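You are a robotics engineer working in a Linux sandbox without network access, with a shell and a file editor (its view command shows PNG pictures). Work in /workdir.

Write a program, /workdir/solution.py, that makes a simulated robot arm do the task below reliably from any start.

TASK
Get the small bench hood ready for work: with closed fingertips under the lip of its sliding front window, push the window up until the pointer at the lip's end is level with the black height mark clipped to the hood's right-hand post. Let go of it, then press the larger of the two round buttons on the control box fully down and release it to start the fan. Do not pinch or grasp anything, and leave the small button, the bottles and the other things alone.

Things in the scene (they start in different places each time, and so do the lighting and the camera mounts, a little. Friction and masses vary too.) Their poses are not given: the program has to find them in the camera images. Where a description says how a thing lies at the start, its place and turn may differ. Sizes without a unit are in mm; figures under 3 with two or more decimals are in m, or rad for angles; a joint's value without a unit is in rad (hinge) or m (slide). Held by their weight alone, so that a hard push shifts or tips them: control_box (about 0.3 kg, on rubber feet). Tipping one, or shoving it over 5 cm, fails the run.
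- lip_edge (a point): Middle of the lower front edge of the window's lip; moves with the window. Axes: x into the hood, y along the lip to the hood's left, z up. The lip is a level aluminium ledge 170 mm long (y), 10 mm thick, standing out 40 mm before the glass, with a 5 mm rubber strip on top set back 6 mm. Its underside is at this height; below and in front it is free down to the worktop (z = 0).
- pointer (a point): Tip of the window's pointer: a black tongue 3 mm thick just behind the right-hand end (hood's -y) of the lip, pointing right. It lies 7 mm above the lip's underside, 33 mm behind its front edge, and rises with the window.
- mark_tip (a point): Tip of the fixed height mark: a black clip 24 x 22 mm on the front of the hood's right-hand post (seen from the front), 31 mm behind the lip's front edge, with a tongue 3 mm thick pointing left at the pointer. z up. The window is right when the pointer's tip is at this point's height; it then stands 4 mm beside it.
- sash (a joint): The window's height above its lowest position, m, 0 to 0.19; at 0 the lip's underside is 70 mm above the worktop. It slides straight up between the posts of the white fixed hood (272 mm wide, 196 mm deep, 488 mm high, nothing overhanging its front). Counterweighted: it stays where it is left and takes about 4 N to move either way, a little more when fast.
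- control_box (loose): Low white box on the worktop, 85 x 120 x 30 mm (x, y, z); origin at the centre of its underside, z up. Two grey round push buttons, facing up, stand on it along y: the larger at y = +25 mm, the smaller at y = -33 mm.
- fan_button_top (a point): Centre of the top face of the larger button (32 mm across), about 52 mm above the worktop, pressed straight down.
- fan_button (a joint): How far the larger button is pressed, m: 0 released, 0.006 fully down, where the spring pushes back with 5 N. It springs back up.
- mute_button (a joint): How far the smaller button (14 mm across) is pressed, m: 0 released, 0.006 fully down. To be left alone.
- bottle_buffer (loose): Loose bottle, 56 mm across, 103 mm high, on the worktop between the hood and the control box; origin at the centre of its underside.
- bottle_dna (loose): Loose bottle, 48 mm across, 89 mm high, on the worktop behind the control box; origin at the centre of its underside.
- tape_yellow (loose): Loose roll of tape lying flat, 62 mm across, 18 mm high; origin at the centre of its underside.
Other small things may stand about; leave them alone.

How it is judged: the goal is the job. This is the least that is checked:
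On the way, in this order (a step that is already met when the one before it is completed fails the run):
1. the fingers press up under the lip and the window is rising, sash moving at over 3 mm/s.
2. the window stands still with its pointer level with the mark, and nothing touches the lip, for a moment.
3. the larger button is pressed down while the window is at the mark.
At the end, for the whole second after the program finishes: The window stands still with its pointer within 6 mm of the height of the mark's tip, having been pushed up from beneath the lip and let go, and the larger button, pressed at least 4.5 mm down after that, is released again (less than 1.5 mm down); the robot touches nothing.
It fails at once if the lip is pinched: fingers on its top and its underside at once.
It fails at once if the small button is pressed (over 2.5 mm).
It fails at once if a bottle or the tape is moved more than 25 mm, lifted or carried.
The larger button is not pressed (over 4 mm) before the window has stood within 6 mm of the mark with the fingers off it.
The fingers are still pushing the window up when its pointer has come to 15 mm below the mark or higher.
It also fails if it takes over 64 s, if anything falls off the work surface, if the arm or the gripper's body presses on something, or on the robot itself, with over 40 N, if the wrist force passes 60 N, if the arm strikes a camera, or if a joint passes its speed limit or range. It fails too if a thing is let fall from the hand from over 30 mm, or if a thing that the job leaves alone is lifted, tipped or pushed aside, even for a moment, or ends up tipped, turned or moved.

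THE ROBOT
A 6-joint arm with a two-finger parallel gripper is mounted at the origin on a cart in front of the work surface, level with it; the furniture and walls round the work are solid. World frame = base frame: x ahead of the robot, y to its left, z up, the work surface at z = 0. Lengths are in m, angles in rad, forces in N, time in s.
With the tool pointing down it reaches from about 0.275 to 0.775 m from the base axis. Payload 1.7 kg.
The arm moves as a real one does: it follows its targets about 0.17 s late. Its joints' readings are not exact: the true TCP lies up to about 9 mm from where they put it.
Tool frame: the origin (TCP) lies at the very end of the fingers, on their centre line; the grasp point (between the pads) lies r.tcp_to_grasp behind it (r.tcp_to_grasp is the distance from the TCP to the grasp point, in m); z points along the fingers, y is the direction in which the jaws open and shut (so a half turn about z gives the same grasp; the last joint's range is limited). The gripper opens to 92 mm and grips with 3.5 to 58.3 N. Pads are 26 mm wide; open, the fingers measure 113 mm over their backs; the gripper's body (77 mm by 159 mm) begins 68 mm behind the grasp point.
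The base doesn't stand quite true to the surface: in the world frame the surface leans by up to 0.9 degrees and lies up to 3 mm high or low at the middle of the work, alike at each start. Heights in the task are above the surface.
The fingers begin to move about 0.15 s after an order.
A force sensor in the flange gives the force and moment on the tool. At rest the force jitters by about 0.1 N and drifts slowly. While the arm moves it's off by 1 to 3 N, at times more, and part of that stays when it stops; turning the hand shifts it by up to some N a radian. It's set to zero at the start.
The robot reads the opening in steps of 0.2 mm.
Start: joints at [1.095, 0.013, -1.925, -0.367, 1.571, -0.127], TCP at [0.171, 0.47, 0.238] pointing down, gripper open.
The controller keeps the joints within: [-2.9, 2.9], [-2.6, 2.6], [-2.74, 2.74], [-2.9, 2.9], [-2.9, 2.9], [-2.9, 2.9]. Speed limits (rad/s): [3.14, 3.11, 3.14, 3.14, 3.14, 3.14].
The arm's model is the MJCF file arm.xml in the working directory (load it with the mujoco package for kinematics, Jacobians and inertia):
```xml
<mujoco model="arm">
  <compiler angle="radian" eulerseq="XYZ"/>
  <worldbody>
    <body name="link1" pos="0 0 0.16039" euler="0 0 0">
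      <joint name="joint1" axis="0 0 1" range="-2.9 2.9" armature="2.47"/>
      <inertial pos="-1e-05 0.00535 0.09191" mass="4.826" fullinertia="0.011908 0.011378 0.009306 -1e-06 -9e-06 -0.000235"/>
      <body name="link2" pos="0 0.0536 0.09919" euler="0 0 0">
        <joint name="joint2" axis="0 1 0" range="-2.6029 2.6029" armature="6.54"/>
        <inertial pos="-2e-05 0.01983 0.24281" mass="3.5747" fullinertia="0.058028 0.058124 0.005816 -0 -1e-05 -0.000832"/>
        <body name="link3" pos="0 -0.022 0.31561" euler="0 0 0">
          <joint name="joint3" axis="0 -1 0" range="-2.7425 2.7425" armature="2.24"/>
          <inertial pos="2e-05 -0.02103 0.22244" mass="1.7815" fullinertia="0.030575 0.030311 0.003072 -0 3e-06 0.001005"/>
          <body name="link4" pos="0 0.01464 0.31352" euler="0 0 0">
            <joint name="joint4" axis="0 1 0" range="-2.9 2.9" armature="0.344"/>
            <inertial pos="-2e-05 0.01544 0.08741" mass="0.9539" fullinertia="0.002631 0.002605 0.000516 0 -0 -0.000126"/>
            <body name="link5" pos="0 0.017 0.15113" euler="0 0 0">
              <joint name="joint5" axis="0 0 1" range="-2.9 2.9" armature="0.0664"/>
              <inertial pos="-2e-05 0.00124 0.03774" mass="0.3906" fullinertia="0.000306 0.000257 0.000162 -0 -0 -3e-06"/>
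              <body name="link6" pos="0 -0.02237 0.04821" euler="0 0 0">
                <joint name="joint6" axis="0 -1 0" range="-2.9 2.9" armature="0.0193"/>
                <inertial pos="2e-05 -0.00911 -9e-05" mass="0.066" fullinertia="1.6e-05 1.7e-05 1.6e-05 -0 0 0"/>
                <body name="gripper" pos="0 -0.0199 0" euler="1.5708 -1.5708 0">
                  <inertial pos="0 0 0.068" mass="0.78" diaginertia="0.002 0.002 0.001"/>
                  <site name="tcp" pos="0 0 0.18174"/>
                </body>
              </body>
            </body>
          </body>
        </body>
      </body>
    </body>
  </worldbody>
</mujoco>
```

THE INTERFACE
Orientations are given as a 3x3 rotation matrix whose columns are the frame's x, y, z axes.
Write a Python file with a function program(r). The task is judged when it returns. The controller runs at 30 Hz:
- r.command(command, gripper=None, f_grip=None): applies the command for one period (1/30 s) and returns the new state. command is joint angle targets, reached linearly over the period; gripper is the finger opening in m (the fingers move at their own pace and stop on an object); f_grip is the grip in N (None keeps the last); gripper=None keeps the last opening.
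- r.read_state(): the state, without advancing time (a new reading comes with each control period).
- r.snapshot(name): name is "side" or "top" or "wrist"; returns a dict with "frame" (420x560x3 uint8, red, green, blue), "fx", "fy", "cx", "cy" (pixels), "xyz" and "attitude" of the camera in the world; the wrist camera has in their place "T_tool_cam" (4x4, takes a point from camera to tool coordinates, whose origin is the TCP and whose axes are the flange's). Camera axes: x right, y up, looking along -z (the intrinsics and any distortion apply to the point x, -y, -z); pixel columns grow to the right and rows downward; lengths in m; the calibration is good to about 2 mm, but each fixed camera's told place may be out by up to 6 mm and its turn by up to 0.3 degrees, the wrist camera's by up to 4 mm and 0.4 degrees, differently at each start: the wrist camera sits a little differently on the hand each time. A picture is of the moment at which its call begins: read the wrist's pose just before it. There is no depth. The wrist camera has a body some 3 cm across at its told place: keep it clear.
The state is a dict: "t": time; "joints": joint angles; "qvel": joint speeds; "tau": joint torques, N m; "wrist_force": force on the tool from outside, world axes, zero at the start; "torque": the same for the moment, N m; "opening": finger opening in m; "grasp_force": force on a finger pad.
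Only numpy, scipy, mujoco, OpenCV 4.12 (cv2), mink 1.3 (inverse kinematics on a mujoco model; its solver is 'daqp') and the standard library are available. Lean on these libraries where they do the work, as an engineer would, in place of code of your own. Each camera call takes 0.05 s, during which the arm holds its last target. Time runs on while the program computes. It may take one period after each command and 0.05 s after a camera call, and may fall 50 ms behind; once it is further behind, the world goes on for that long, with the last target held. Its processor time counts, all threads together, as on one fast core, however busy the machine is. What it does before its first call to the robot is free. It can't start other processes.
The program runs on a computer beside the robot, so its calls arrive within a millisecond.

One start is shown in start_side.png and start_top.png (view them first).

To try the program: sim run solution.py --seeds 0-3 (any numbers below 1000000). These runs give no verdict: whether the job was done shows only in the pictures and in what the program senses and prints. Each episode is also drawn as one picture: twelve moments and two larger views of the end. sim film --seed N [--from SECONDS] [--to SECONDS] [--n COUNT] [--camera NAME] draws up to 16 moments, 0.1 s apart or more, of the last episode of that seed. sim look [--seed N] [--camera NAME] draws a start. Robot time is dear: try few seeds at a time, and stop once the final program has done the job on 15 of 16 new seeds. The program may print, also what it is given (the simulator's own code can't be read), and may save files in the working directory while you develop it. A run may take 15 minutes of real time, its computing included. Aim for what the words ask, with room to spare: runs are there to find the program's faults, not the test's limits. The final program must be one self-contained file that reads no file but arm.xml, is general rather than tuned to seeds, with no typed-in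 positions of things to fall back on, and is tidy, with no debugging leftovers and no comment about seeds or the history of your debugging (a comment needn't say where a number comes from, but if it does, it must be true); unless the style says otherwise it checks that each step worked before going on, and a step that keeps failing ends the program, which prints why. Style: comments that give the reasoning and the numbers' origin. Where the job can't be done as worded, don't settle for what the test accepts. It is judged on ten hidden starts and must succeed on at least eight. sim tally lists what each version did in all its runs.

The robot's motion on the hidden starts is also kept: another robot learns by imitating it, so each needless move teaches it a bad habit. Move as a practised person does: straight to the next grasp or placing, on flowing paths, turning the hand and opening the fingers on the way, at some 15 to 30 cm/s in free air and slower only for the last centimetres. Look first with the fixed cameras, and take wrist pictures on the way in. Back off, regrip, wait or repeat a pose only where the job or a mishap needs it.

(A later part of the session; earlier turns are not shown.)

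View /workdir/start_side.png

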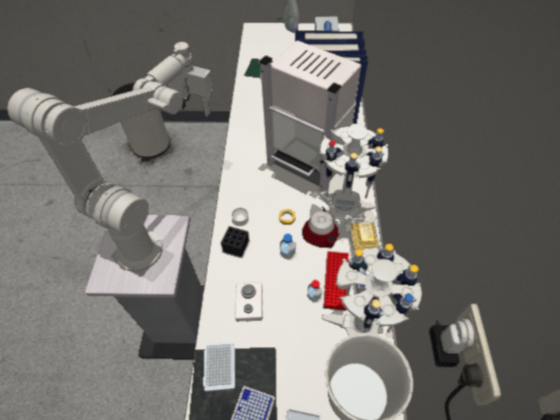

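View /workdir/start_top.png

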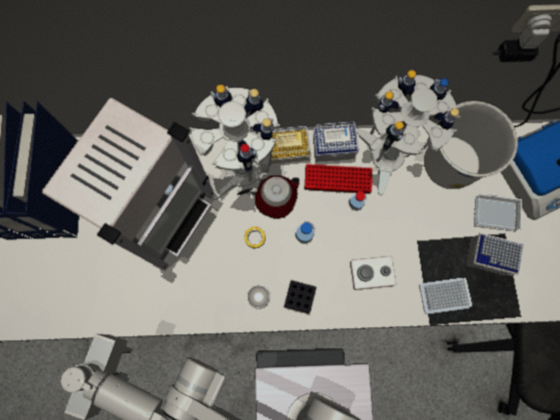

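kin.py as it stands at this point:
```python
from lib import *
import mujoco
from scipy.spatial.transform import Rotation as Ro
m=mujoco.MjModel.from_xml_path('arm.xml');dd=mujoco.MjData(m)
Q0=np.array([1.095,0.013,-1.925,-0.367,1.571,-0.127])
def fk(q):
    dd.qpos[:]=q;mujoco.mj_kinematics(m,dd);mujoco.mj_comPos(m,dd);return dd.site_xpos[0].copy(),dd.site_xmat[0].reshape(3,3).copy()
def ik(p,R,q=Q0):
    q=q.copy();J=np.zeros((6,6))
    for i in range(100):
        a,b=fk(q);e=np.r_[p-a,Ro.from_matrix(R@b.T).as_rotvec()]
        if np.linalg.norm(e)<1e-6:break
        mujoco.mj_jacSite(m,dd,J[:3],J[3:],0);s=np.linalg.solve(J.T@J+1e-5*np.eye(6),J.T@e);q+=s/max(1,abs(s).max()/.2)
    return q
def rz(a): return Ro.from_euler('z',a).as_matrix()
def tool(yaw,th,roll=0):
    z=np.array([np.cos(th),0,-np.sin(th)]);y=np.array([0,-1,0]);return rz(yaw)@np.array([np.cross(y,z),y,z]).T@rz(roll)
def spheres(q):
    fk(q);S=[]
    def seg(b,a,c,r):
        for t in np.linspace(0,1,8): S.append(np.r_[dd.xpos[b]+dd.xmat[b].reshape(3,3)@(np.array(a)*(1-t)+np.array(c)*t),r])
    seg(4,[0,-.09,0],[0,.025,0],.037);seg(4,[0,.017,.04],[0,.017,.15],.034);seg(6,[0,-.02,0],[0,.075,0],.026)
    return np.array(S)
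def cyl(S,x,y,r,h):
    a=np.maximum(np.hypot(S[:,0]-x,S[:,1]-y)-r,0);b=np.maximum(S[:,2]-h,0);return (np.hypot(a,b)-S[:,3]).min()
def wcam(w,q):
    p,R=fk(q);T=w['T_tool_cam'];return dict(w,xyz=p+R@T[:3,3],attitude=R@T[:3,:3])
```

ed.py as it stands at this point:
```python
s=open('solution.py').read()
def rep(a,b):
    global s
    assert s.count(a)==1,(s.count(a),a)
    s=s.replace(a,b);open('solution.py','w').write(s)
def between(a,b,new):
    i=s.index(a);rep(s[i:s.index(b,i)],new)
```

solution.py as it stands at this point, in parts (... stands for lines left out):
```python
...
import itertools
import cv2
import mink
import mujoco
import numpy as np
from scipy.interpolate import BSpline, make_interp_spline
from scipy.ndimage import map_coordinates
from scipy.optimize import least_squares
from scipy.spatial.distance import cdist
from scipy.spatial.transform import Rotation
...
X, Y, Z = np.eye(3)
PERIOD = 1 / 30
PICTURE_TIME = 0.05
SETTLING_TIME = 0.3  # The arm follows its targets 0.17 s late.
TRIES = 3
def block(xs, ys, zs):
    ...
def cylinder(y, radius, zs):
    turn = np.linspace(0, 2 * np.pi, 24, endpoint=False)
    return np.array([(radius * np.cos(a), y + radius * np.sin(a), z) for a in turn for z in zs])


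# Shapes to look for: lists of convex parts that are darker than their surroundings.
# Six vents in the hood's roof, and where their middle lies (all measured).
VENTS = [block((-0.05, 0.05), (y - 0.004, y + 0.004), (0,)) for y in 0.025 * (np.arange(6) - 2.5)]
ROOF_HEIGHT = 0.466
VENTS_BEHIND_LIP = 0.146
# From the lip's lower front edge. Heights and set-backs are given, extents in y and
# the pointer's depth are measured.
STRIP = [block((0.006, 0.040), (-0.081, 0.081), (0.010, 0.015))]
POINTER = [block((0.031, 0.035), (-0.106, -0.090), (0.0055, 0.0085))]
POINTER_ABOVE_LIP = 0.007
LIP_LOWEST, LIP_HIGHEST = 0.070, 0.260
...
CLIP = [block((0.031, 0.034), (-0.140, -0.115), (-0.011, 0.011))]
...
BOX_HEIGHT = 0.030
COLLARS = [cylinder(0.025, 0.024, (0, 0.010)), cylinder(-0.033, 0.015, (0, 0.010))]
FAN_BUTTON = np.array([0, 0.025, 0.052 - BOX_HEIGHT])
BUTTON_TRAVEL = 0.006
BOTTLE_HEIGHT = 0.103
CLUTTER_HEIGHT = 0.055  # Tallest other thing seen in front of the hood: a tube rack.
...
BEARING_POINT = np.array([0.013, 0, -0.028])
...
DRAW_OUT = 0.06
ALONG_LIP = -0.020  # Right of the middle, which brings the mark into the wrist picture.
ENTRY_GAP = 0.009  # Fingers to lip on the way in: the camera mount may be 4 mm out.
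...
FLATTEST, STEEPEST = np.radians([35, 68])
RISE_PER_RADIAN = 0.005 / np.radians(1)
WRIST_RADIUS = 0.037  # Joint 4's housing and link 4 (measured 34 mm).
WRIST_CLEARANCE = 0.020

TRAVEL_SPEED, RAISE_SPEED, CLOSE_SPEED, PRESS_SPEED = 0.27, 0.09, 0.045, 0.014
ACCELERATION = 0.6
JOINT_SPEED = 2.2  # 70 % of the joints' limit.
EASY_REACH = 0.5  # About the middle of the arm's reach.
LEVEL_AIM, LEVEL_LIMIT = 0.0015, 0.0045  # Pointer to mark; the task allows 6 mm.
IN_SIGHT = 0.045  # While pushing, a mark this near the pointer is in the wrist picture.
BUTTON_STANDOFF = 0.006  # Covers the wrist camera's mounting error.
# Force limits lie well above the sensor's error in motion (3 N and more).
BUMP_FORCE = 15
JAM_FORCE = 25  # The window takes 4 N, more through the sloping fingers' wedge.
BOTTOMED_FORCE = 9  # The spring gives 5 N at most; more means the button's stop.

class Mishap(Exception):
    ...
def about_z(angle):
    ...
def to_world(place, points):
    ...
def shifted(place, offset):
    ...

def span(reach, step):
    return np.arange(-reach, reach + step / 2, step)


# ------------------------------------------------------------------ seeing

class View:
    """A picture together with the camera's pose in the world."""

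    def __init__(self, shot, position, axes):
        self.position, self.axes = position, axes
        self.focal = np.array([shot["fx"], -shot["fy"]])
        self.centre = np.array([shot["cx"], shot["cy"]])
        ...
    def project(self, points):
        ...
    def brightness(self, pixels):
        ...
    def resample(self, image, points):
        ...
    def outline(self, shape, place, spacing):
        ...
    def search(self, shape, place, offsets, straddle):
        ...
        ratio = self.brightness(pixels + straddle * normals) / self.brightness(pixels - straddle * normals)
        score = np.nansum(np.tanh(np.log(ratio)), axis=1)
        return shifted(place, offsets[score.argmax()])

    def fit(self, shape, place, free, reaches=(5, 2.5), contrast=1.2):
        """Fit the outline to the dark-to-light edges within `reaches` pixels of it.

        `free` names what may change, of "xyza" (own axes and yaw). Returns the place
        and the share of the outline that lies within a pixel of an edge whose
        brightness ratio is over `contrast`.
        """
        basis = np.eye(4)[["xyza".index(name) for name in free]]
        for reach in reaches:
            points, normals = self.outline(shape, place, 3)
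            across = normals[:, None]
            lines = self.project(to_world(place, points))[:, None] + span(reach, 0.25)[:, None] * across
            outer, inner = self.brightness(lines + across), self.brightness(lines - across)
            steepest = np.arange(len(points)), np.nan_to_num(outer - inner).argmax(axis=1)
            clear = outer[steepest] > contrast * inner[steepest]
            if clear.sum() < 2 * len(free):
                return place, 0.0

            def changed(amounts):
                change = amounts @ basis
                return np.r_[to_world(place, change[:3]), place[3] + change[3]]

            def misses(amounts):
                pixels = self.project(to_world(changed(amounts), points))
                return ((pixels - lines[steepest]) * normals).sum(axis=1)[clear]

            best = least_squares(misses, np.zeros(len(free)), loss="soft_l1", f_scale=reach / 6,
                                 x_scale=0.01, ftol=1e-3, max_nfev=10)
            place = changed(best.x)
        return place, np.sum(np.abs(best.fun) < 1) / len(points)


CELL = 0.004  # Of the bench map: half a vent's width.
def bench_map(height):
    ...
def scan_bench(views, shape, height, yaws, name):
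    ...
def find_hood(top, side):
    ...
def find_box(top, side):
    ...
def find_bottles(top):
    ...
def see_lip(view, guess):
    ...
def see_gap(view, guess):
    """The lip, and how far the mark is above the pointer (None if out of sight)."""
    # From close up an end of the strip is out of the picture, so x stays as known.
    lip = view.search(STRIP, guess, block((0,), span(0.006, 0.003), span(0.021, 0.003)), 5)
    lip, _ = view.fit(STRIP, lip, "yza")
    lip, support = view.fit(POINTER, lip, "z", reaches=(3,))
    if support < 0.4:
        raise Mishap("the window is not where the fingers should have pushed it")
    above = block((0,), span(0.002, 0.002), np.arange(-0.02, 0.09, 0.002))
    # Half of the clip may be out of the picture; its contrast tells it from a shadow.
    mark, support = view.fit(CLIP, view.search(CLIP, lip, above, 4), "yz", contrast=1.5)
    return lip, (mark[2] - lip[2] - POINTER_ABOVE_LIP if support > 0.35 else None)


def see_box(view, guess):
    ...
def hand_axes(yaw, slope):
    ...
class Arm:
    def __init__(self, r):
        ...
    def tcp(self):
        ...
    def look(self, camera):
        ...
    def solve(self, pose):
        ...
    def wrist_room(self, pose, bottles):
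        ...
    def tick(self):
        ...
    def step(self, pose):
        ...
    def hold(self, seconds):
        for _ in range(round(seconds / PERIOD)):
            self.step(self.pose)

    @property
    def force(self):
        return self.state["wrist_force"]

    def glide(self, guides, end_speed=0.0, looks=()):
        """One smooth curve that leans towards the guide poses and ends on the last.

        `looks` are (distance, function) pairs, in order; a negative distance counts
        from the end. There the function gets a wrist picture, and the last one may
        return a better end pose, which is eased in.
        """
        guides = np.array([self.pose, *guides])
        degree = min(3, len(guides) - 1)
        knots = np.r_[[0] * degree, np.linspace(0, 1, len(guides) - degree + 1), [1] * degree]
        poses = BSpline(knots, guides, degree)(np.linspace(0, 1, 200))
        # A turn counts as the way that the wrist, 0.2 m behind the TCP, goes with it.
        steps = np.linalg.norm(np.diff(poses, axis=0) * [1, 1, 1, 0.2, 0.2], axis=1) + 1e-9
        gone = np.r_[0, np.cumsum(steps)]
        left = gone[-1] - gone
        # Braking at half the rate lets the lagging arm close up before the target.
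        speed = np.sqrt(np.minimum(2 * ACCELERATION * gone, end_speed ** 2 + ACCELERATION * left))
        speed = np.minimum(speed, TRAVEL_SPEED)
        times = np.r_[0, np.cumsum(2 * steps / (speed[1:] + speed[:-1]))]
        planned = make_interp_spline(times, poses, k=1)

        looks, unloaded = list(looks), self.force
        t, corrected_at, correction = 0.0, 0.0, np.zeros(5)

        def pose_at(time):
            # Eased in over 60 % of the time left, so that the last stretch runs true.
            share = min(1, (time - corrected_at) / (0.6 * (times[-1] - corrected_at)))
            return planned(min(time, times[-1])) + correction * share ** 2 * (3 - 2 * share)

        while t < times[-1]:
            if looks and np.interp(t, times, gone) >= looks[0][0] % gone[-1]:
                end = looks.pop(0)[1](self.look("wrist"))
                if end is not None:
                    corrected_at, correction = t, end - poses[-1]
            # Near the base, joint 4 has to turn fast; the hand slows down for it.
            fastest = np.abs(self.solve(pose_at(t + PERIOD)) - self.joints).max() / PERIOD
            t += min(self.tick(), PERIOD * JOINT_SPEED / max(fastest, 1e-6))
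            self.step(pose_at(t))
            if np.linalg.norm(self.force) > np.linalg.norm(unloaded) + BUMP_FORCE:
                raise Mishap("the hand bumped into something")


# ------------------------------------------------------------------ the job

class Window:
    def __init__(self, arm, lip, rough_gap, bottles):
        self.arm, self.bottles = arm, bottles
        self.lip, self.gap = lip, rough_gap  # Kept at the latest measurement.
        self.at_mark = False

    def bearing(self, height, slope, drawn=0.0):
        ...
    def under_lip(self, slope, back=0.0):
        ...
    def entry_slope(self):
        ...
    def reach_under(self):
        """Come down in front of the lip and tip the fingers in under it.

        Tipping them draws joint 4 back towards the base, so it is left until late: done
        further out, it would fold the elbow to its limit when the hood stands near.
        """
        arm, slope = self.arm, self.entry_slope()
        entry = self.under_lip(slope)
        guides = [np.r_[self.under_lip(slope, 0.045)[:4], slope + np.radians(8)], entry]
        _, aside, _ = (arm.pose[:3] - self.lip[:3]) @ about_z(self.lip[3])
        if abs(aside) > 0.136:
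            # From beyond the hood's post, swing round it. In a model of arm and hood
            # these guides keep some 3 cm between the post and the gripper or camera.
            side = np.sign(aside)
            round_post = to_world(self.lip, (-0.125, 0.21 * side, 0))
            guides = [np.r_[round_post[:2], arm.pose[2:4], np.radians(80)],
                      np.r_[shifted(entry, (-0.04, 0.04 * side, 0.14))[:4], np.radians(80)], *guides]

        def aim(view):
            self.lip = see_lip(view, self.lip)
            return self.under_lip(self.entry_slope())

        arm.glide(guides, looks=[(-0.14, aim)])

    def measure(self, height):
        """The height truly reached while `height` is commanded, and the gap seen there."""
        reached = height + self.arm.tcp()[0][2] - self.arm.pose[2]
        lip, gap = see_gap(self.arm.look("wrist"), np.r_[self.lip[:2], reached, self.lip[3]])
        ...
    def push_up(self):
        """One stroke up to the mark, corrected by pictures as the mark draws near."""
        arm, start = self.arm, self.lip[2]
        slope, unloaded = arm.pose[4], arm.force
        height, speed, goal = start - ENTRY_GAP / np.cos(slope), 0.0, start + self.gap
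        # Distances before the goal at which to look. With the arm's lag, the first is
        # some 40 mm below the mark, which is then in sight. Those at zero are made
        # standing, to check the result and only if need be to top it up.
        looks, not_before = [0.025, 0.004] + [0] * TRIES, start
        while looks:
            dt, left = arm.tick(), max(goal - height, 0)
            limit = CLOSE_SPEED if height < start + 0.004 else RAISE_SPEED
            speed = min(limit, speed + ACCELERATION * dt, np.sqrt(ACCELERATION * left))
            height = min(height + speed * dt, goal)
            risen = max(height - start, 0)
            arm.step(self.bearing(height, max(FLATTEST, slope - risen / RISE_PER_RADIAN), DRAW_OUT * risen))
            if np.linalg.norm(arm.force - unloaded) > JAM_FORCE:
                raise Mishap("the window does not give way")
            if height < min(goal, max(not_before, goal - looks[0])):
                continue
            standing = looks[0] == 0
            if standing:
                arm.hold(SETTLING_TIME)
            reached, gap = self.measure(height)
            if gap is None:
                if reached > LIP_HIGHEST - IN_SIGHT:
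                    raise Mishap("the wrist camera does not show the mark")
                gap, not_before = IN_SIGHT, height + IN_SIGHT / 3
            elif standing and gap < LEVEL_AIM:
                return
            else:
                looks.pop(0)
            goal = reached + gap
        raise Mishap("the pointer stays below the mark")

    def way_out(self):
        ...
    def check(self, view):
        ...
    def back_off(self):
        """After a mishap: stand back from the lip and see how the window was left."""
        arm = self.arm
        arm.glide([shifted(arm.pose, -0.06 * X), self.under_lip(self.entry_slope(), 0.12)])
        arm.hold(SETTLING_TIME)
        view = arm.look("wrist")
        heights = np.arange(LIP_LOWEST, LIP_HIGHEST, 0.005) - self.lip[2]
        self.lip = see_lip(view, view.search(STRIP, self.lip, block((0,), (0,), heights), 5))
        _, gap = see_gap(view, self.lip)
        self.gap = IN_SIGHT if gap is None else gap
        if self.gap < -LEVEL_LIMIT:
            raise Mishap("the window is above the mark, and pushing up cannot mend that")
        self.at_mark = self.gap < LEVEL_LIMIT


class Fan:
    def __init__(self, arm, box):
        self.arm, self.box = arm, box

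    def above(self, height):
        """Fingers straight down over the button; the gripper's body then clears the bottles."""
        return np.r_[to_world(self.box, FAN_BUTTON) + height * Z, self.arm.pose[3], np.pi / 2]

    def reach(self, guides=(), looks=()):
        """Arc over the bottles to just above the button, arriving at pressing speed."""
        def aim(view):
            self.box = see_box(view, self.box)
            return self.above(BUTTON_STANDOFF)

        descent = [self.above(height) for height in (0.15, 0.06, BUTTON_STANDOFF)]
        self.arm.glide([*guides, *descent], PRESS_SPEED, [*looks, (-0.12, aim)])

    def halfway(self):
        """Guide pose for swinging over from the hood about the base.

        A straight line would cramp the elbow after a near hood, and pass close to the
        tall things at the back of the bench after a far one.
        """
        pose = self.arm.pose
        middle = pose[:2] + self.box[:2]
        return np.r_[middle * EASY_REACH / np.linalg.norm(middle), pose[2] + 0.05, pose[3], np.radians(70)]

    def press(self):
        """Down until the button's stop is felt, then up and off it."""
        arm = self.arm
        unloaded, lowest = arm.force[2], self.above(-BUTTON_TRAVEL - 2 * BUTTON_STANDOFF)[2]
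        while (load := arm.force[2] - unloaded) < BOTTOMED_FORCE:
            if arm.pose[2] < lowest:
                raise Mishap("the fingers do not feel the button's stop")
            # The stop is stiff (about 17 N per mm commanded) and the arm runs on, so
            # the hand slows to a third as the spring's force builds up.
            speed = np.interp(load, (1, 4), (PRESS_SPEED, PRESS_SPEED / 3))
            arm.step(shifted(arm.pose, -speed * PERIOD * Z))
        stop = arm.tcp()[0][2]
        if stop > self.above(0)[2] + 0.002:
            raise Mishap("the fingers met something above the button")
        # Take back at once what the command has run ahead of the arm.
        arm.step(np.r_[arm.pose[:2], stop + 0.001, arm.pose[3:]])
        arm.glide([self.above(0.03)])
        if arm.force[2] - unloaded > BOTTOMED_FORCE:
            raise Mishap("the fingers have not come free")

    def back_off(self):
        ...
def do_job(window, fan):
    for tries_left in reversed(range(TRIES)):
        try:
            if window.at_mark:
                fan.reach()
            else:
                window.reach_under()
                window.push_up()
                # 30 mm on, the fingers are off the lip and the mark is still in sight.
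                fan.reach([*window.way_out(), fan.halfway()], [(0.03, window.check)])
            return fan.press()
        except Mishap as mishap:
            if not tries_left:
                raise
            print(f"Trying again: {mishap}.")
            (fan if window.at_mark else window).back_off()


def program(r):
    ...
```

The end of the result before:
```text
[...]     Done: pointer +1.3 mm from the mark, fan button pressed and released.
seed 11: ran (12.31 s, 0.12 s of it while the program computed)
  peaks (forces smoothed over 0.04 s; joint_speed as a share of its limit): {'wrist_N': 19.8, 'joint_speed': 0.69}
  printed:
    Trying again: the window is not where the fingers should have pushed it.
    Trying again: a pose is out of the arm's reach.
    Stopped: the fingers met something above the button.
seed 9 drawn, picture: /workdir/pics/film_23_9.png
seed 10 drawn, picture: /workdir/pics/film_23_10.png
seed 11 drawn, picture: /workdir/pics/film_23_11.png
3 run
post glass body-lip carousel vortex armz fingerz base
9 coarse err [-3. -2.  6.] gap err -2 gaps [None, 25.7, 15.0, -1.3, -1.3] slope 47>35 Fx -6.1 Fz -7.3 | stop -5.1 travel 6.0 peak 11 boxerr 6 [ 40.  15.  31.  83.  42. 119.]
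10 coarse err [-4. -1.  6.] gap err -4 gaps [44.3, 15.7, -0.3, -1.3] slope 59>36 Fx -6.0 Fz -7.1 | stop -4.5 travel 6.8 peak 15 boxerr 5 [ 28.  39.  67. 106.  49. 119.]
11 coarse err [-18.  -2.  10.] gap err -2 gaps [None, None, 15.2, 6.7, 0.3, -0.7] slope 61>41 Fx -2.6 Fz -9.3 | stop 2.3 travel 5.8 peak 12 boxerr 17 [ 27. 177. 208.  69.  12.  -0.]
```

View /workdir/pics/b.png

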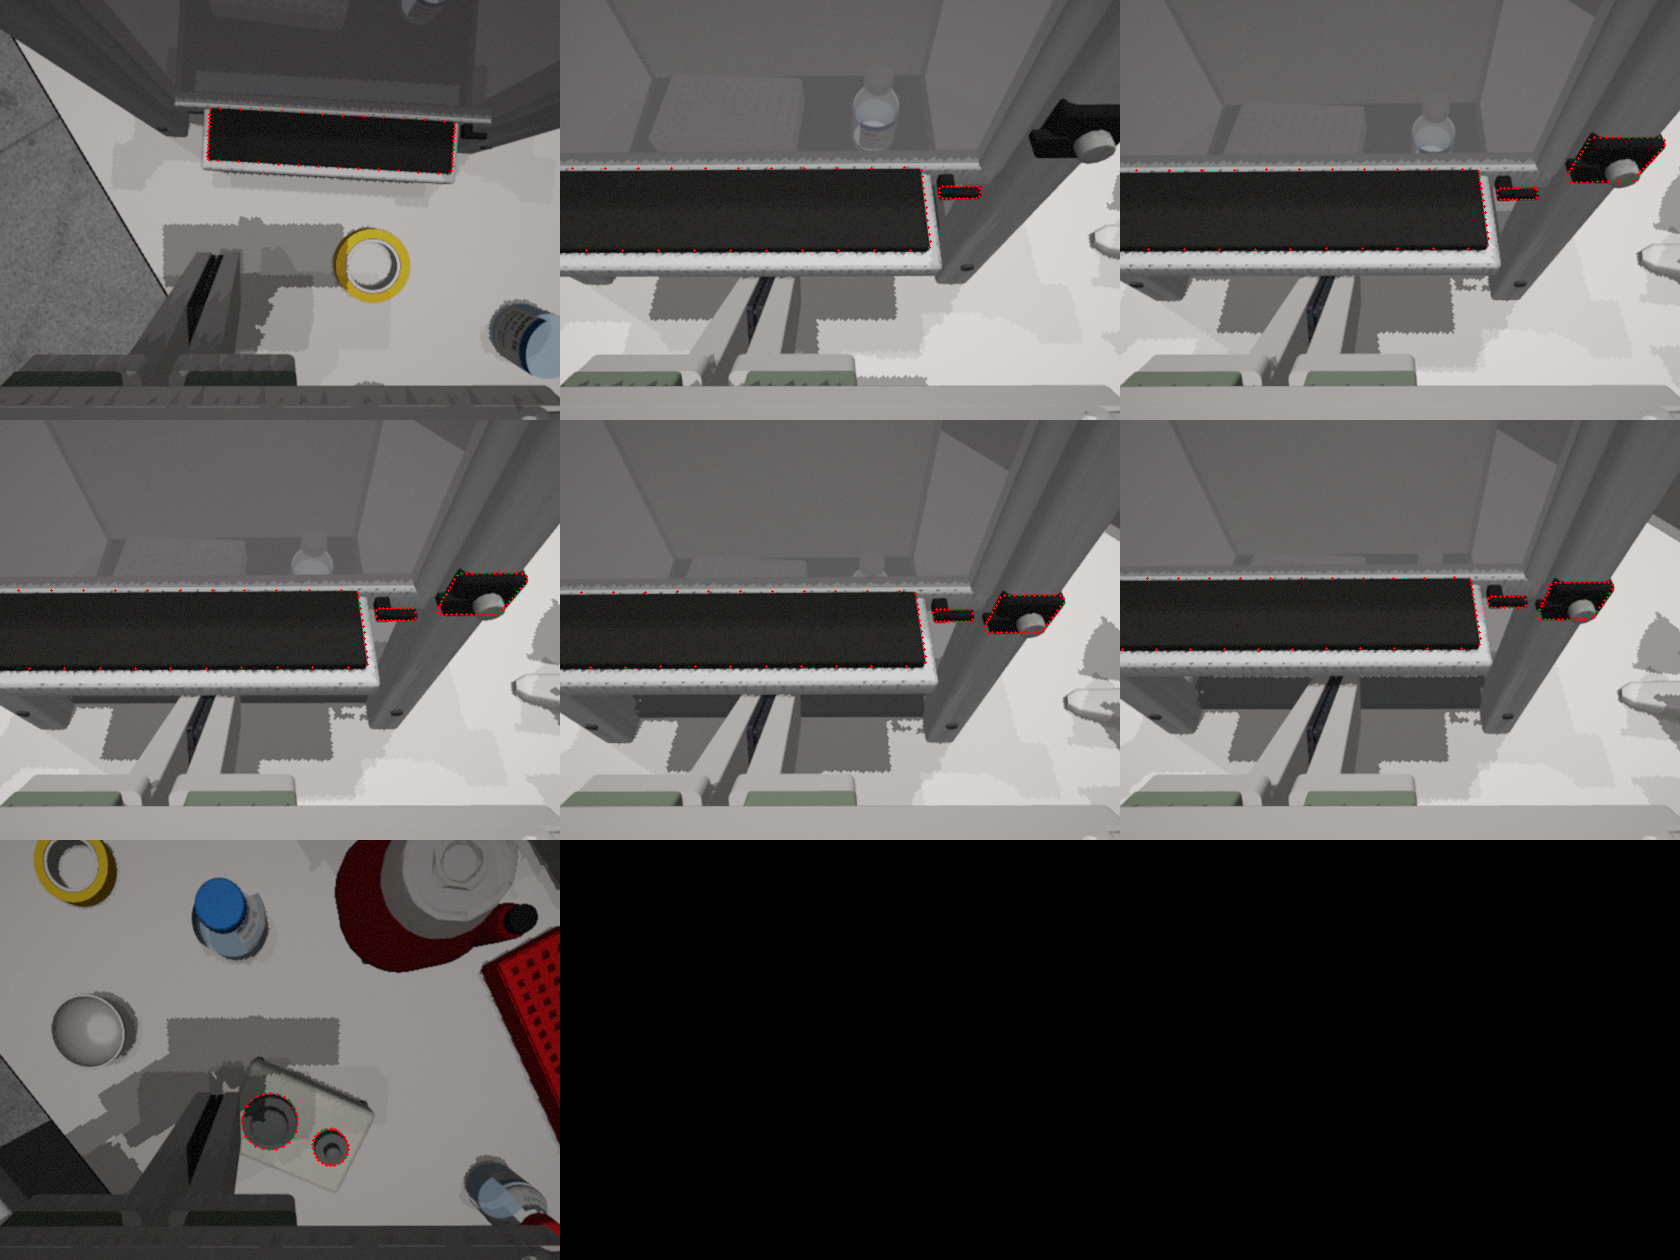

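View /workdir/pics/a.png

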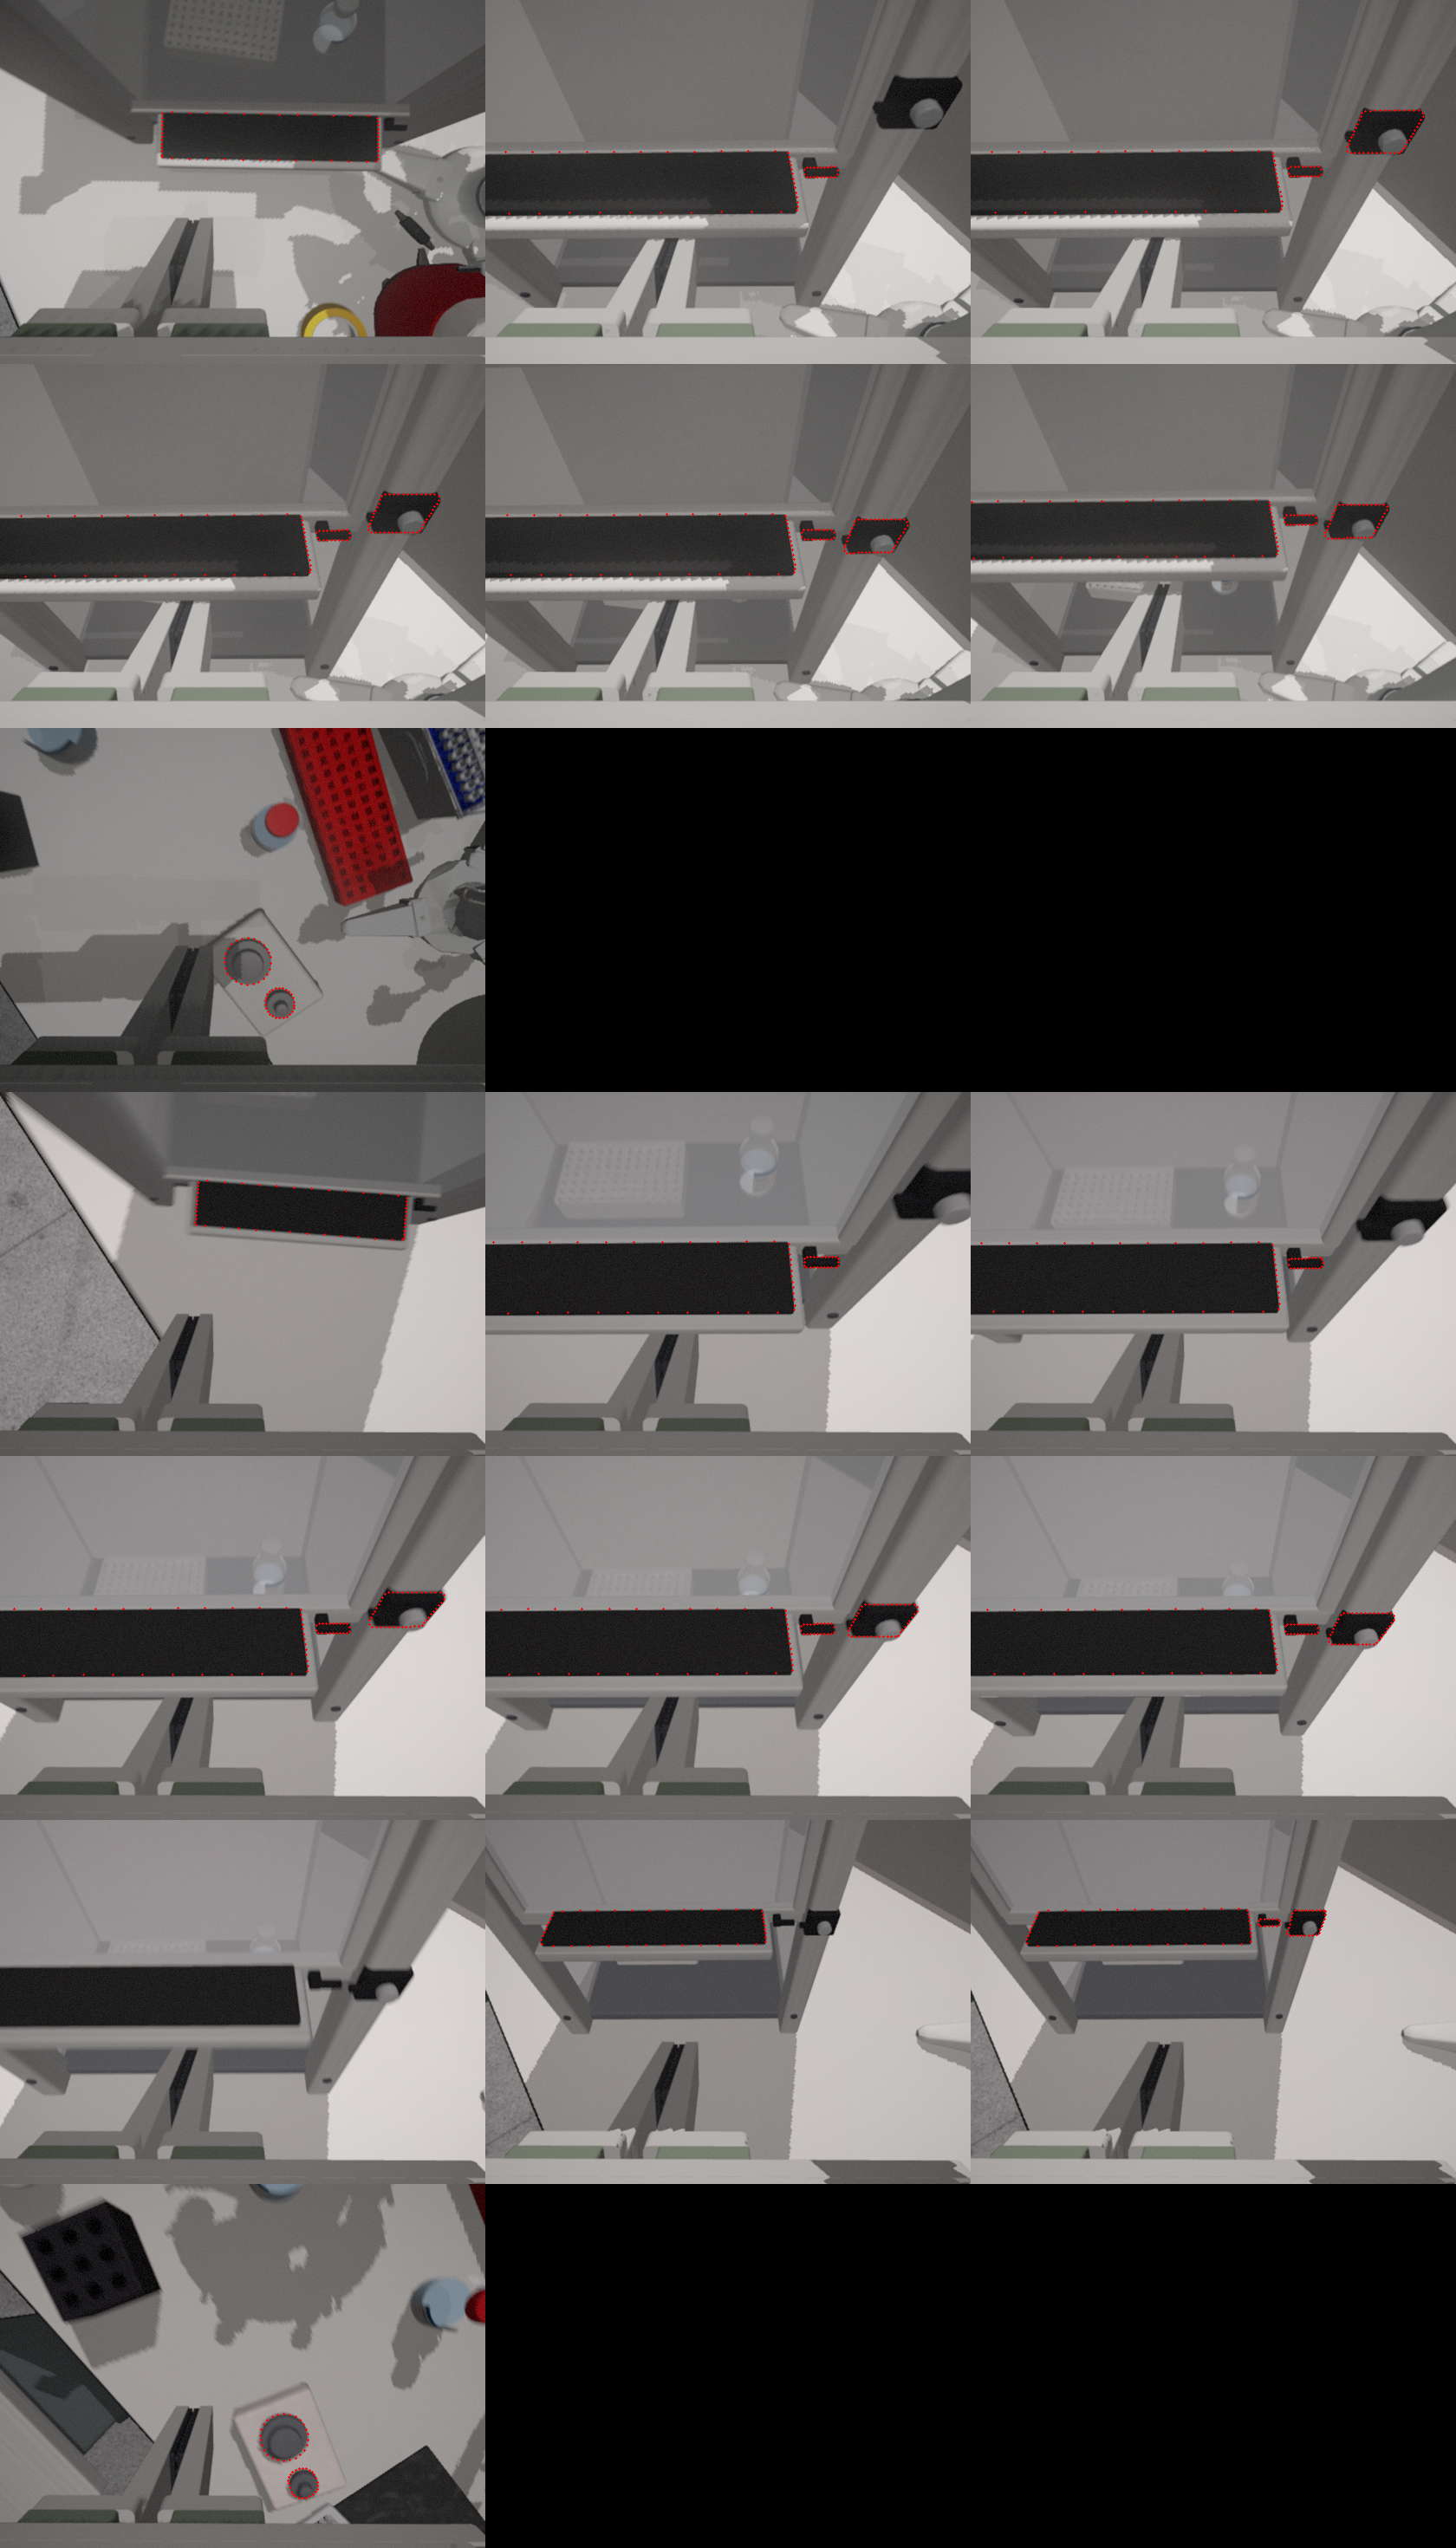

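```bash
cd /workdir; cat > v.py <<'E'
import solution as S
from kin import *
f0=S.View.fit
def f(self,sh,p,free,*a,**k):
    o=f0(self,sh,p,free,*a,**k);print('   [%s %.2f %s]'%(free,o[1],((o[0]-p)[:3]@rz(p[3])*1e3).round(1)),end='');return o
S.View.fit=f
import sys
for s in sys.argv[1:]:
    pics,log,seen=load(s,'r')
    for n,i,g,out in seen[2:]:
        c=wcam(pics[i][2],pics[i][1]['joints']);v=S.View(c,c['xyz'],c['attitude']);print(s,n,end='')
        try:o=getattr(S,n)(v,g);print(' ',[None if x is None else np.round(x,4).tolist() for x in o])
        except S.Mishap as e:print(e)
E
cp v.py re.py.txt; mv re.py.txt replay.py; python3 replay.py 7 9 11
```

```text
7 see_lip   [xyza 1.00 [ 1.9 -1.8  0.4]]  [0.4145, 0.3502, 0.0714, 0.9828]
7 see_gap   [yza 0.58 [0.  0.8 2.1]]   [z 0.83 [0.  0.  1.3]]   [yz 0.25 [-0. -1.  1.]]  [[0.4138, 0.3506, 0.1223, 0.9851], None]
7 see_gap   [yza 0.55 [-0.   1.   2.4]]   [z 0.80 [0.  0.  1.2]]   [yz 0.44 [ 0.  -0.7  1. ]]  [[0.4136, 0.3508, 0.1378, 0.9864], 0.022]
7 see_gap   [yza 0.57 [-0.   1.1  2.1]]   [z 0.77 [0.  0.  1.2]]   [yz 0.49 [-0.  -0.5  0.5]]  [[0.4136, 0.3508, 0.146, 0.9861], 0.0135]
7 see_gap   [yza 0.60 [-0.   1.2  1.2]]   [z 0.73 [0.  0.  1.2]]   [yz 0.53 [ 0.  -0.6 -0.2]]  [[0.4135, 0.3509, 0.1583, 0.9865], 0.0008]
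7 see_gap   [yza 0.60 [-0.   1.3 -0.3]]   [z 0.68 [0.  0.  0.8]]   [yz 0.56 [ 0.  -0.8 -0.7]]  [[0.4134, 0.3509, 0.1587, 0.9901], 0.0003]
7 see_box   [xyza 1.00 [-2.4 -0.4  2.1]]  [0.4481, -0.029, 0.0321, 0.5632]
9 see_lip   [xyza 1.00 [-1.2  1.8  7.5]]  [0.5478, 0.2927, 0.0915, 1.1169]
9 see_gap   [yza 0.47 [ 0.  -0.1  2.1]]   [z 0.60 [0.  0.  1.1]]   [yz 0.20 [ 0.  -0.5  0.2]]  [[0.5453, 0.2939, 0.1902, 1.1235], None]
9 see_gap   [yza 0.47 [0. 0. 2.]]   [z 0.61 [0.  0.  1.2]]   [yz 0.45 [ 0.  -0.8  0.7]]  [[0.5451, 0.294, 0.205, 1.124], 0.0257]
9 see_gap   [yza 0.47 [0.  0.2 1.7]]   [z 0.57 [0.  0.  1.1]]   [yz 0.38 [ 0.  -1.1  0. ]]  [[0.545, 0.2941, 0.2151, 1.1241], 0.015]
9 see_gap   [yza 0.45 [-0.   0.4  1.5]]   [z 0.57 [0.  0.  1.2]]   [yz 0.42 [-0.  -1.1 -0.3]]  [[0.5448, 0.2942, 0.2305, 1.1237], -0.0013]
9 see_gap   [yza 0.60 [-0.   0.3  1.7]]   [z 0.61 [0.  0.  0.9]]   [yz 0.52 [ 0.  -1.3 -0.3]]  [[0.5449, 0.2941, 0.23, 1.1282], -0.0013]
9 see_box   [xyza 0.96 [ 0.9 -0.3  2.9]]  [0.54, -0.2356, 0.0329, 0.1827]
11 see_lip   [xyza 1.00 [ 0.4 -1.7 -2.7]]  [0.4104, 0.4133, 0.0663, 0.9249]
11 see_gap   [yza 0.40 [-0.   1.6  2.2]]   [z 0.77 [0.  0.  1.3]]   [yz 0.34 [ 0.  -0.7  0.6]]  [[0.4068, 0.416, 0.1124, 0.927], None]
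11 see_gap   [yza 0.50 [-0.  -1.1  0.1]]   [z 0.83 [0.  0.  1.5]]   [yz 0.29 [0.  0.3 0. ]]  [[0.4066, 0.4162, 0.1291, 0.9266], None]
11 see_gap   [yza 0.60 [ 0. -1.  1.]]   [z 0.83 [0.  0.  1.1]]   [yz 0.35 [-0.   0.   0.2]]  [[0.4065, 0.4163, 0.1465, 0.9297], 0.0152]
11 see_gap   [yza 0.57 [-0.  -0.9  0.5]]   [z 0.70 [0.  0.  1.2]]   [yz 0.47 [ 0.  -0.2 -0.3]]  [[0.4064, 0.4163, 0.1551, 0.9288], 0.0067]
11 see_gap   [yza 0.60 [-0.  -0.8  0.1]]   [z 0.82 [0.  0.  1.1]]   [yz 0.52 [ 0.  -0.3 -0.7]]  [[0.4063, 0.4164, 0.1608, 0.9297], 0.0003]
11 see_gap   [yza 0.62 [-0.  -1.2  1.6]]   [z 0.39 [0. 0. 1.]]the window is not where the fingers should have pushed it
11 see_lip   [xyza 1.00 [ 5.1  0.7 -3.4]]  [0.4074, 0.4169, 0.1616, 0.9397]
11 see_gap   [yza 1.00 [-0.  0.  0.]]   [z 0.78 [0.  0.  0.4]]   [yz 0.76 [-0.   2.   0.3]]  [[0.4074, 0.417, 0.162, 0.9397], -0.0007]
11 see_box   [xyza 0.72 [ 0.2 -5.6 -7.2]]  [0.3744, -0.2426, 0.0228, 6.0297]
```

```bash
cd /workdir; python3 - <<'E'
from ed import *
between("        `free` names what","        basis =",'''        `free` names what may change, of "xyza" (own axes and yaw). Returns the place
        and the share of the outline that lies on an edge whose brightness ratio is
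        over `contrast`.
        """
''')
between("            outer, inner = self","            if clear.sum()",'''            rise = self.brightness(lines + 1.25 * across) - self.brightness(lines - 1.25 * across)
            edges = lines[np.arange(len(points)), np.nan_to_num(rise).argmax(axis=1)]
            outer, inner = (self.brightness(edges + side * BLUR * normals) for side in (1, -1))
            clear = outer > contrast * inner
''')
rep("pixels - lines[steepest]","pixels - edges")
rep("np.abs(best.fun) < 1)","np.abs(best.fun) < BLUR)")
rep("class View:","BLUR = 2.5  # Pixels by which an edge may smear each way while the hand moves.\n\n\nclass View:")
rep("support < 0.4:","support < 0.35:")
rep("support > 0.35","support > 0.3")
rep("IN_SIGHT = 0.045  # While pushing, a mark this near the pointer is in the wrist picture.","IN_SIGHT = 0.035  # While pushing, a mark this near the pointer is in the wrist picture.")
rep("some 40 mm below the mark, which is then in sight.","some 40 mm below the mark, as it comes into sight.")
between("    def glide(self","        guides = np.array",'''    def glide(self, guides, end_speed=0.0, looks=()):
        """One smooth curve that leans towards the guide poses and ends on the last.

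        `looks` are (distance, function) pairs, in order; a negative distance counts
        from the end. There the function gets a wrist picture, and it may return a
        better end pose, which is eased in.
        """
''')
between("        t, corrected_at, correction =","            # Near the base",'''        t, end, corrections = 0.0, poses[-1], []

        def pose_at(time):
            pose = planned(min(time, times[-1]))
            for since, correction in corrections:
                # Eased in over 60 % of the time left, so that the last stretch runs true.
                share = min(1, (time - since) / (0.6 * (times[-1] - since)))
                pose = pose + correction * share ** 2 * (3 - 2 * share)
            return pose

        while t < times[-1]:
            if looks and np.interp(t, times, gone if looks[0][0] > 0 else -left) >= looks[0][0]:
                better = looks.pop(0)[1](self.look("wrist"))
                if better is not None:
                    corrections.append((t, better - end))
                    end = better
''')
rep('''# ------------------------------------------------------------------ the job
''','''def twice(aim, far, near):
    """Looks on the way to a target: an early one, and a slower, sharper one close by.

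    Either will do if the other fails, so the hand stops only if both do.
    """
    misses = []

    def look(view):
        try:
            return aim(view)
        except Mishap as mishap:
            misses.append(mishap)
            if len(misses) == 2:
                raise

    return [(-far, look), (-near, look)]


# ------------------------------------------------------------------ the job
''')
rep("looks=[(-0.14, aim)]","looks=twice(aim, 0.15, 0.08)")
between("    def reach(self, guides","    def press(self",'''    def reach(self, guides=(), looks=()):
        """Arc over the bottles to just above the button, arriving at pressing speed."""
        def aim(view):
            self.box = see_box(view, self.box)
            return self.above(BUTTON_STANDOFF)

        pose, guides = self.arm.pose, list(guides)
        if np.linalg.norm(pose[:2] - self.box[:2]) > 0.2:
            # Swing about the base: a straight line would cramp the elbow after a near
            # hood, and pass close to the tall things at the back after a far one.
            middle = pose[:2] + self.box[:2]
            middle *= EASY_REACH / np.linalg.norm(middle)
            guides.append(np.r_[middle, pose[2] + 0.05, pose[3], max(pose[4], np.radians(70))])
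        guides += [self.above(height) for height in (0.15, 0.06, BUTTON_STANDOFF)]
        self.arm.glide(guides, PRESS_SPEED, [*looks, *twice(aim, 0.12, 0.055)])

''')
rep("fan.reach([*window.way_out(), fan.halfway()], ","fan.reach(window.way_out(), ")
rep("stop > self.above(0)[2] + 0.002","stop > self.above(BUTTON_STANDOFF)[2]")
rep("        arm.glide([shifted(arm.pose, -0.06 * X), self.under_lip(self.entry_slope(), 0.12)])\n",'''        # No further or flatter than this, or the elbow would run out of room.
        slope = max(self.entry_slope(), np.radians(50))
        arm.glide([shifted(arm.pose, -0.04 * X), self.under_lip(slope, 0.085)])
''')
rep('''        self.gap = IN_SIGHT if gap is None else gap
''','''        self.gap = IN_SIGHT if gap is None else gap
''')
rep('''        return lip, 0''' if False else "ROOF_HEIGHT = 0.466","ROOF_HEIGHT = 0.460")
E
export OPENBLAS_NUM_THREADS=1; python3 replay.py 0 7 9 10 11; python3 off.py | head -16;  python3 clear.py | grep -v Done
```

```text
0 see_lip   [xyza 1.00 [-1.5 -1.9 -0. ]]  [0.5077, 0.3039, 0.077, 0.9281]
0 see_gap   [yza 0.70 [ 0.   0.7 -0.5]]   [z 0.86 [0.  0.  0.6]]   [yz 0.78 [-0.   0.   0.7]]  [[0.5072, 0.3044, 0.1668, 0.9401], 0.0417]
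0 see_gap   [yza 0.70 [ 0.   1.  -0.3]]   [z 0.89 [0.  0.  0.7]]   [yz 0.80 [ 0.  -0.4 -1.3]]  [[0.507, 0.3045, 0.1937, 0.9394], 0.0137]
0 see_gap   [yza 0.70 [ 0.   1.1 -0.9]]   [z 0.86 [0.  0.  0.9]]   [yz 0.88 [ 0.  -0.5 -0. ]]  [[0.5069, 0.3046, 0.208, 0.9382], -0.001]
0 see_gap   [yza 0.70 [ 0.  -1.8 -0.5]]   [z 0.86 [0.  0.  0.7]]   [yz 0.86 [ 0.  -0.4 -0. ]]  [[0.5068, 0.3047, 0.2082, 0.9404], -0.001]
0 see_box   [xyza 0.99 [1.1 0.2 3.2]]  [0.4937, -0.0637, 0.0332, 0.2486]
7 see_lip   [xyza 1.00 [ 1.9 -1.9  0.4]]  [0.4145, 0.3502, 0.0714, 0.9826]
7 see_gap   [yza 0.66 [0.  0.8 2.1]]   [z 0.87 [0.  0.  1.1]]   [yz 0.44 [0.  1.  1.1]]  [[0.4138, 0.3506, 0.1221, 0.9854], 0.0381]
7 see_gap   [yza 0.66 [-0.   1.   2.4]]   [z 0.87 [0. 0. 1.]]   [yz 0.69 [ 0.  -0.6 -0.8]]  [[0.4137, 0.3507, 0.1375, 0.9865], 0.0222]
7 see_gap   [yza 0.66 [-0.   1.   2.1]]   [z 0.90 [0. 0. 1.]]   [yz 0.71 [ 0.  -0.6  0.7]]  [[0.4136, 0.3508, 0.1458, 0.9866], 0.0137]
7 see_gap   [yza 0.66 [-0.   1.2  1.2]]   [z 0.90 [0. 0. 1.]]   [yz 0.80 [ 0.  -0.5  0. ]]  [[0.4135, 0.3509, 0.1581, 0.9872], 0.001]
7 see_gap   [yza 0.68 [ 0.   1.2 -0.3]]   [z 0.86 [0.  0.  0.7]]   [yz 0.86 [ 0.  -0.8 -0.6]]  [[0.4135, 0.3509, 0.1587, 0.9903], 0.0004]
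7 see_box   [xyza 0.97 [-2.4 -0.4  2.2]]  [0.4481, -0.029, 0.0322, 0.5631]
9 see_lip   [xyza 1.00 [-1.1  1.8  7.3]]  [0.5479, 0.2927, 0.0913, 1.1172]
9 see_gap   [yza 0.66 [-0.  -0.1  2.1]]   [z 0.87 [0.  0.  1.2]]   [yz 0.82 [ 0.  -0.4  0.2]]  [[0.5452, 0.294, 0.1903, 1.1232], 0.0412]
9 see_gap   [yza 0.66 [0.  0.1 1.9]]   [z 0.86 [0.  0.  1.3]]   [yz 0.67 [ 0.  -0.8  0.7]]  [[0.5451, 0.294, 0.2051, 1.1235], 0.0257]
9 see_gap   [yza 0.66 [0.  0.2 1.7]]   [z 0.86 [0.  0.  1.3]]   [yz 0.72 [-0.  -0.6  0.1]]  [[0.545, 0.2941, 0.2152, 1.1231], 0.0151]
9 see_gap   [yza 0.66 [-0.   0.4  1.4]]   [z 0.86 [0.  0.  1.4]]   [yz 0.68 [-0.  -1.  -0.3]]  [[0.5448, 0.2942, 0.2305, 1.1232], -0.0013]
9 see_gap   [yza 0.70 [0.  0.3 1.7]]   [z 0.86 [0. 0. 1.]]   [yz 0.74 [ 0.  -1.2 -0.4]]  [[0.5449, 0.2941, 0.2302, 1.1281], -0.0014]
9 see_box   [xyza 1.00 [ 0.9 -0.3  3. ]]  [0.5401, -0.2356, 0.033, 0.1826]
10 see_lip   [xyza 1.00 [-1.   1.5  8. ]]  [0.5278, 0.2997, 0.104, 0.9622]
10 see_gap   [yza 0.66 [ 0.  -1.5  0.5]]   [z 0.87 [0.  0.  0.6]]   [yz 0.44 [ 0.   1.6 -0.8]]  [[0.5265, 0.3006, 0.1703, 0.969], 0.0442]
10 see_gap   [yza 0.66 [ 0.  -1.1  0.3]]   [z 0.87 [0.  0.  0.5]]   [yz 0.73 [-0.   0.5  0.7]]  [[0.5262, 0.3008, 0.1986, 0.9714], 0.0157]
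10 see_gap   [yza 0.66 [ 0.  -0.9 -0.5]]   [z 0.89 [0.  0.  0.5]]   [yz 0.78 [0.  0.2 0.4]]  [[0.5261, 0.3009, 0.2147, 0.9729], -0.0006]
10 see_gap   [yza 0.68 [-0.  -0.8  0.7]]   [z 0.86 [0.  0.  0.4]]   [yz 0.80 [ 0.   0.4 -0.4]]  [[0.526, 0.3009, 0.2158, 0.9722], -0.0014]
10 see_box   [xyza 1.00 [-2.5  1.2  1.5]]  [0.4949, -0.0446, 0.0315, 0.5854]
11 see_lip   [xyza 1.00 [ 0.4 -1.6 -2.5]]  [0.4104, 0.4132, 0.0665, 0.9251]
11 see_gap   [yza 0.65 [-0.   1.6  2.1]]   [z 0.87 [0.  0.  1.6]]   [yz 0.42 [ 0.  -0.6  0.6]]  [[0.4068, 0.416, 0.1126, 0.9264], 0.0496]
11 see_gap   [yza 0.65 [-0.  -1.2  0.1]]   [z 0.87 [0.  0.  1.6]]   [yz 0.67 [-0.  -0.7 -0.1]]  [[0.4066, 0.4161, 0.1292, 0.9269], 0.0329]
11 see_gap   [yza 0.66 [ 0. -1.  1.]]   [z 0.87 [0.  0.  1.1]]   [yz 0.69 [-0.  -0.7  0.1]]  [[0.4065, 0.4162, 0.1465, 0.9292], 0.0151]
11 see_gap   [yza 0.66 [-0.  -0.9  0.4]]   [z 0.87 [0.  0.  1.3]]   [yz 0.76 [ 0.  -0.4 -0.3]]  [[0.4064, 0.4163, 0.1551, 0.9288], 0.0067]
11 see_gap   [yza 0.66 [ 0.  -0.9  0.1]]   [z 0.86 [0. 0. 1.]]   [yz 0.82 [ 0.  -0.4 -0.8]]  [[0.4064, 0.4163, 0.1607, 0.9305], 0.0002]
11 see_gap   [yza 0.68 [-0.  -1.2  1.7]]   [z 0.86 [0. 0. 1.]]   [yz 0.88 [-0.   1.5 -0.1]]  [[0.4066, 0.4161, 0.1605, 0.9329], -0.0011]
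11 see_lip   [xyza 1.00 [ 5.   0.6 -3.4]]  [0.4074, 0.4169, 0.1616, 0.9401]
11 see_gap   [yza 1.00 [ 0. -0. -0.]]   [z 0.89 [0.  0.  0.4]]   [yz 0.90 [0.  2.1 0.3]]  [[0.4074, 0.4169, 0.162, 0.9401], -0.0007]
11 see_box   [xyza 0.97 [ 0.2 -5.2 -6.4]]  [0.3745, -0.2422, 0.0236, 6.0304]
post glass body-lip carousel vortex armz fingerz base
0 [ 31.  20.  32.  63.  76.  68.  16. 109.] 8.9 [-2.36 -2.22] 1.96
1 [ 36.  19.  34.  93. 109.  78.  35. 120.] 9.1 [-2.29 -2.12] 1.6
2 [ 34.  19.  33.  86.  39.  79.  35. 114.] 8.5 [-2.35 -2.22] 1.72
3 [38. 18. 35. 92. 90. 80. 38. 73.] 9.0 [-2.44 -2.26] 1.98
4 [ 37.  19.  35.  59.  71.  81.  44. 115.] 8.8 [-2.32 -2.18] 1.87
5 [ 34.  19.  33. 104. 104.  77.  29.  76.] 8.8 [-2.46 -2.33] 2.05
6 [ 34.  19.  33.  59.  69.  75.  27. 110.] 9.4 [-2.34 -2.15] 1.7
7 [ 28.  21.  30. 118.  82.  64.   9.  77.] 8.5 [-2.48 -2.37] 2.03
8 [ 28.  21.  30. 112. 114.  67.  11.  96.] 8.9 [-2.4 -2.3] 1.7
9 [ 38.  18.  35.  17.  30.  75.  32. 122.] 9.7 [-2.24 -1.96] 1.47
10 [ 26.  21.  28.  39.  65.  95.  36. 121.] 8.7 [-2.3  -1.97] 1.73
11 [ 27.  21.  29. 134. 128.  66.   9.  72.] 9.0 [-2.5  -2.35] 1.48
12 [ 36.  19.  34.  59.  98.  81.  41. 120.] 9.2 [-2.29 -2.08] 1.47
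13 [ 33.  20.  32.  75. 121.  82.  34. 101.] 9.2 [-2.39 -2.26] 1.54
14 [ 41.  18.  37.  29.  44.  83.  44. 122.] 9.3 [-2.24 -1.96] 1.47
15 [ 30.  20.  31. 127. 124.  63.   9.  57.] 9.5 [-2.55 -2.44] 2.13
AttributeError: 'function' object has no attribute 'degrees'

The above exception was the direct cause of the following exception:

Traceback (most recent call last):
  File "/workdir/off.py", line 10, in <module>
    print(s,lip.round(3),round(g,3),round(lip[2]+g+.007,3),b.round(3),np.degrees(w.entry_slope).round(),np.round([t1-t,t2-t1,time.process_time()-t3],2))
                                                                      ~~~~~~~~~~^^^^^^^^^^^^^^^
TypeError: loop of ufunc does not support argument 0 of type method which has no callable degrees method
```

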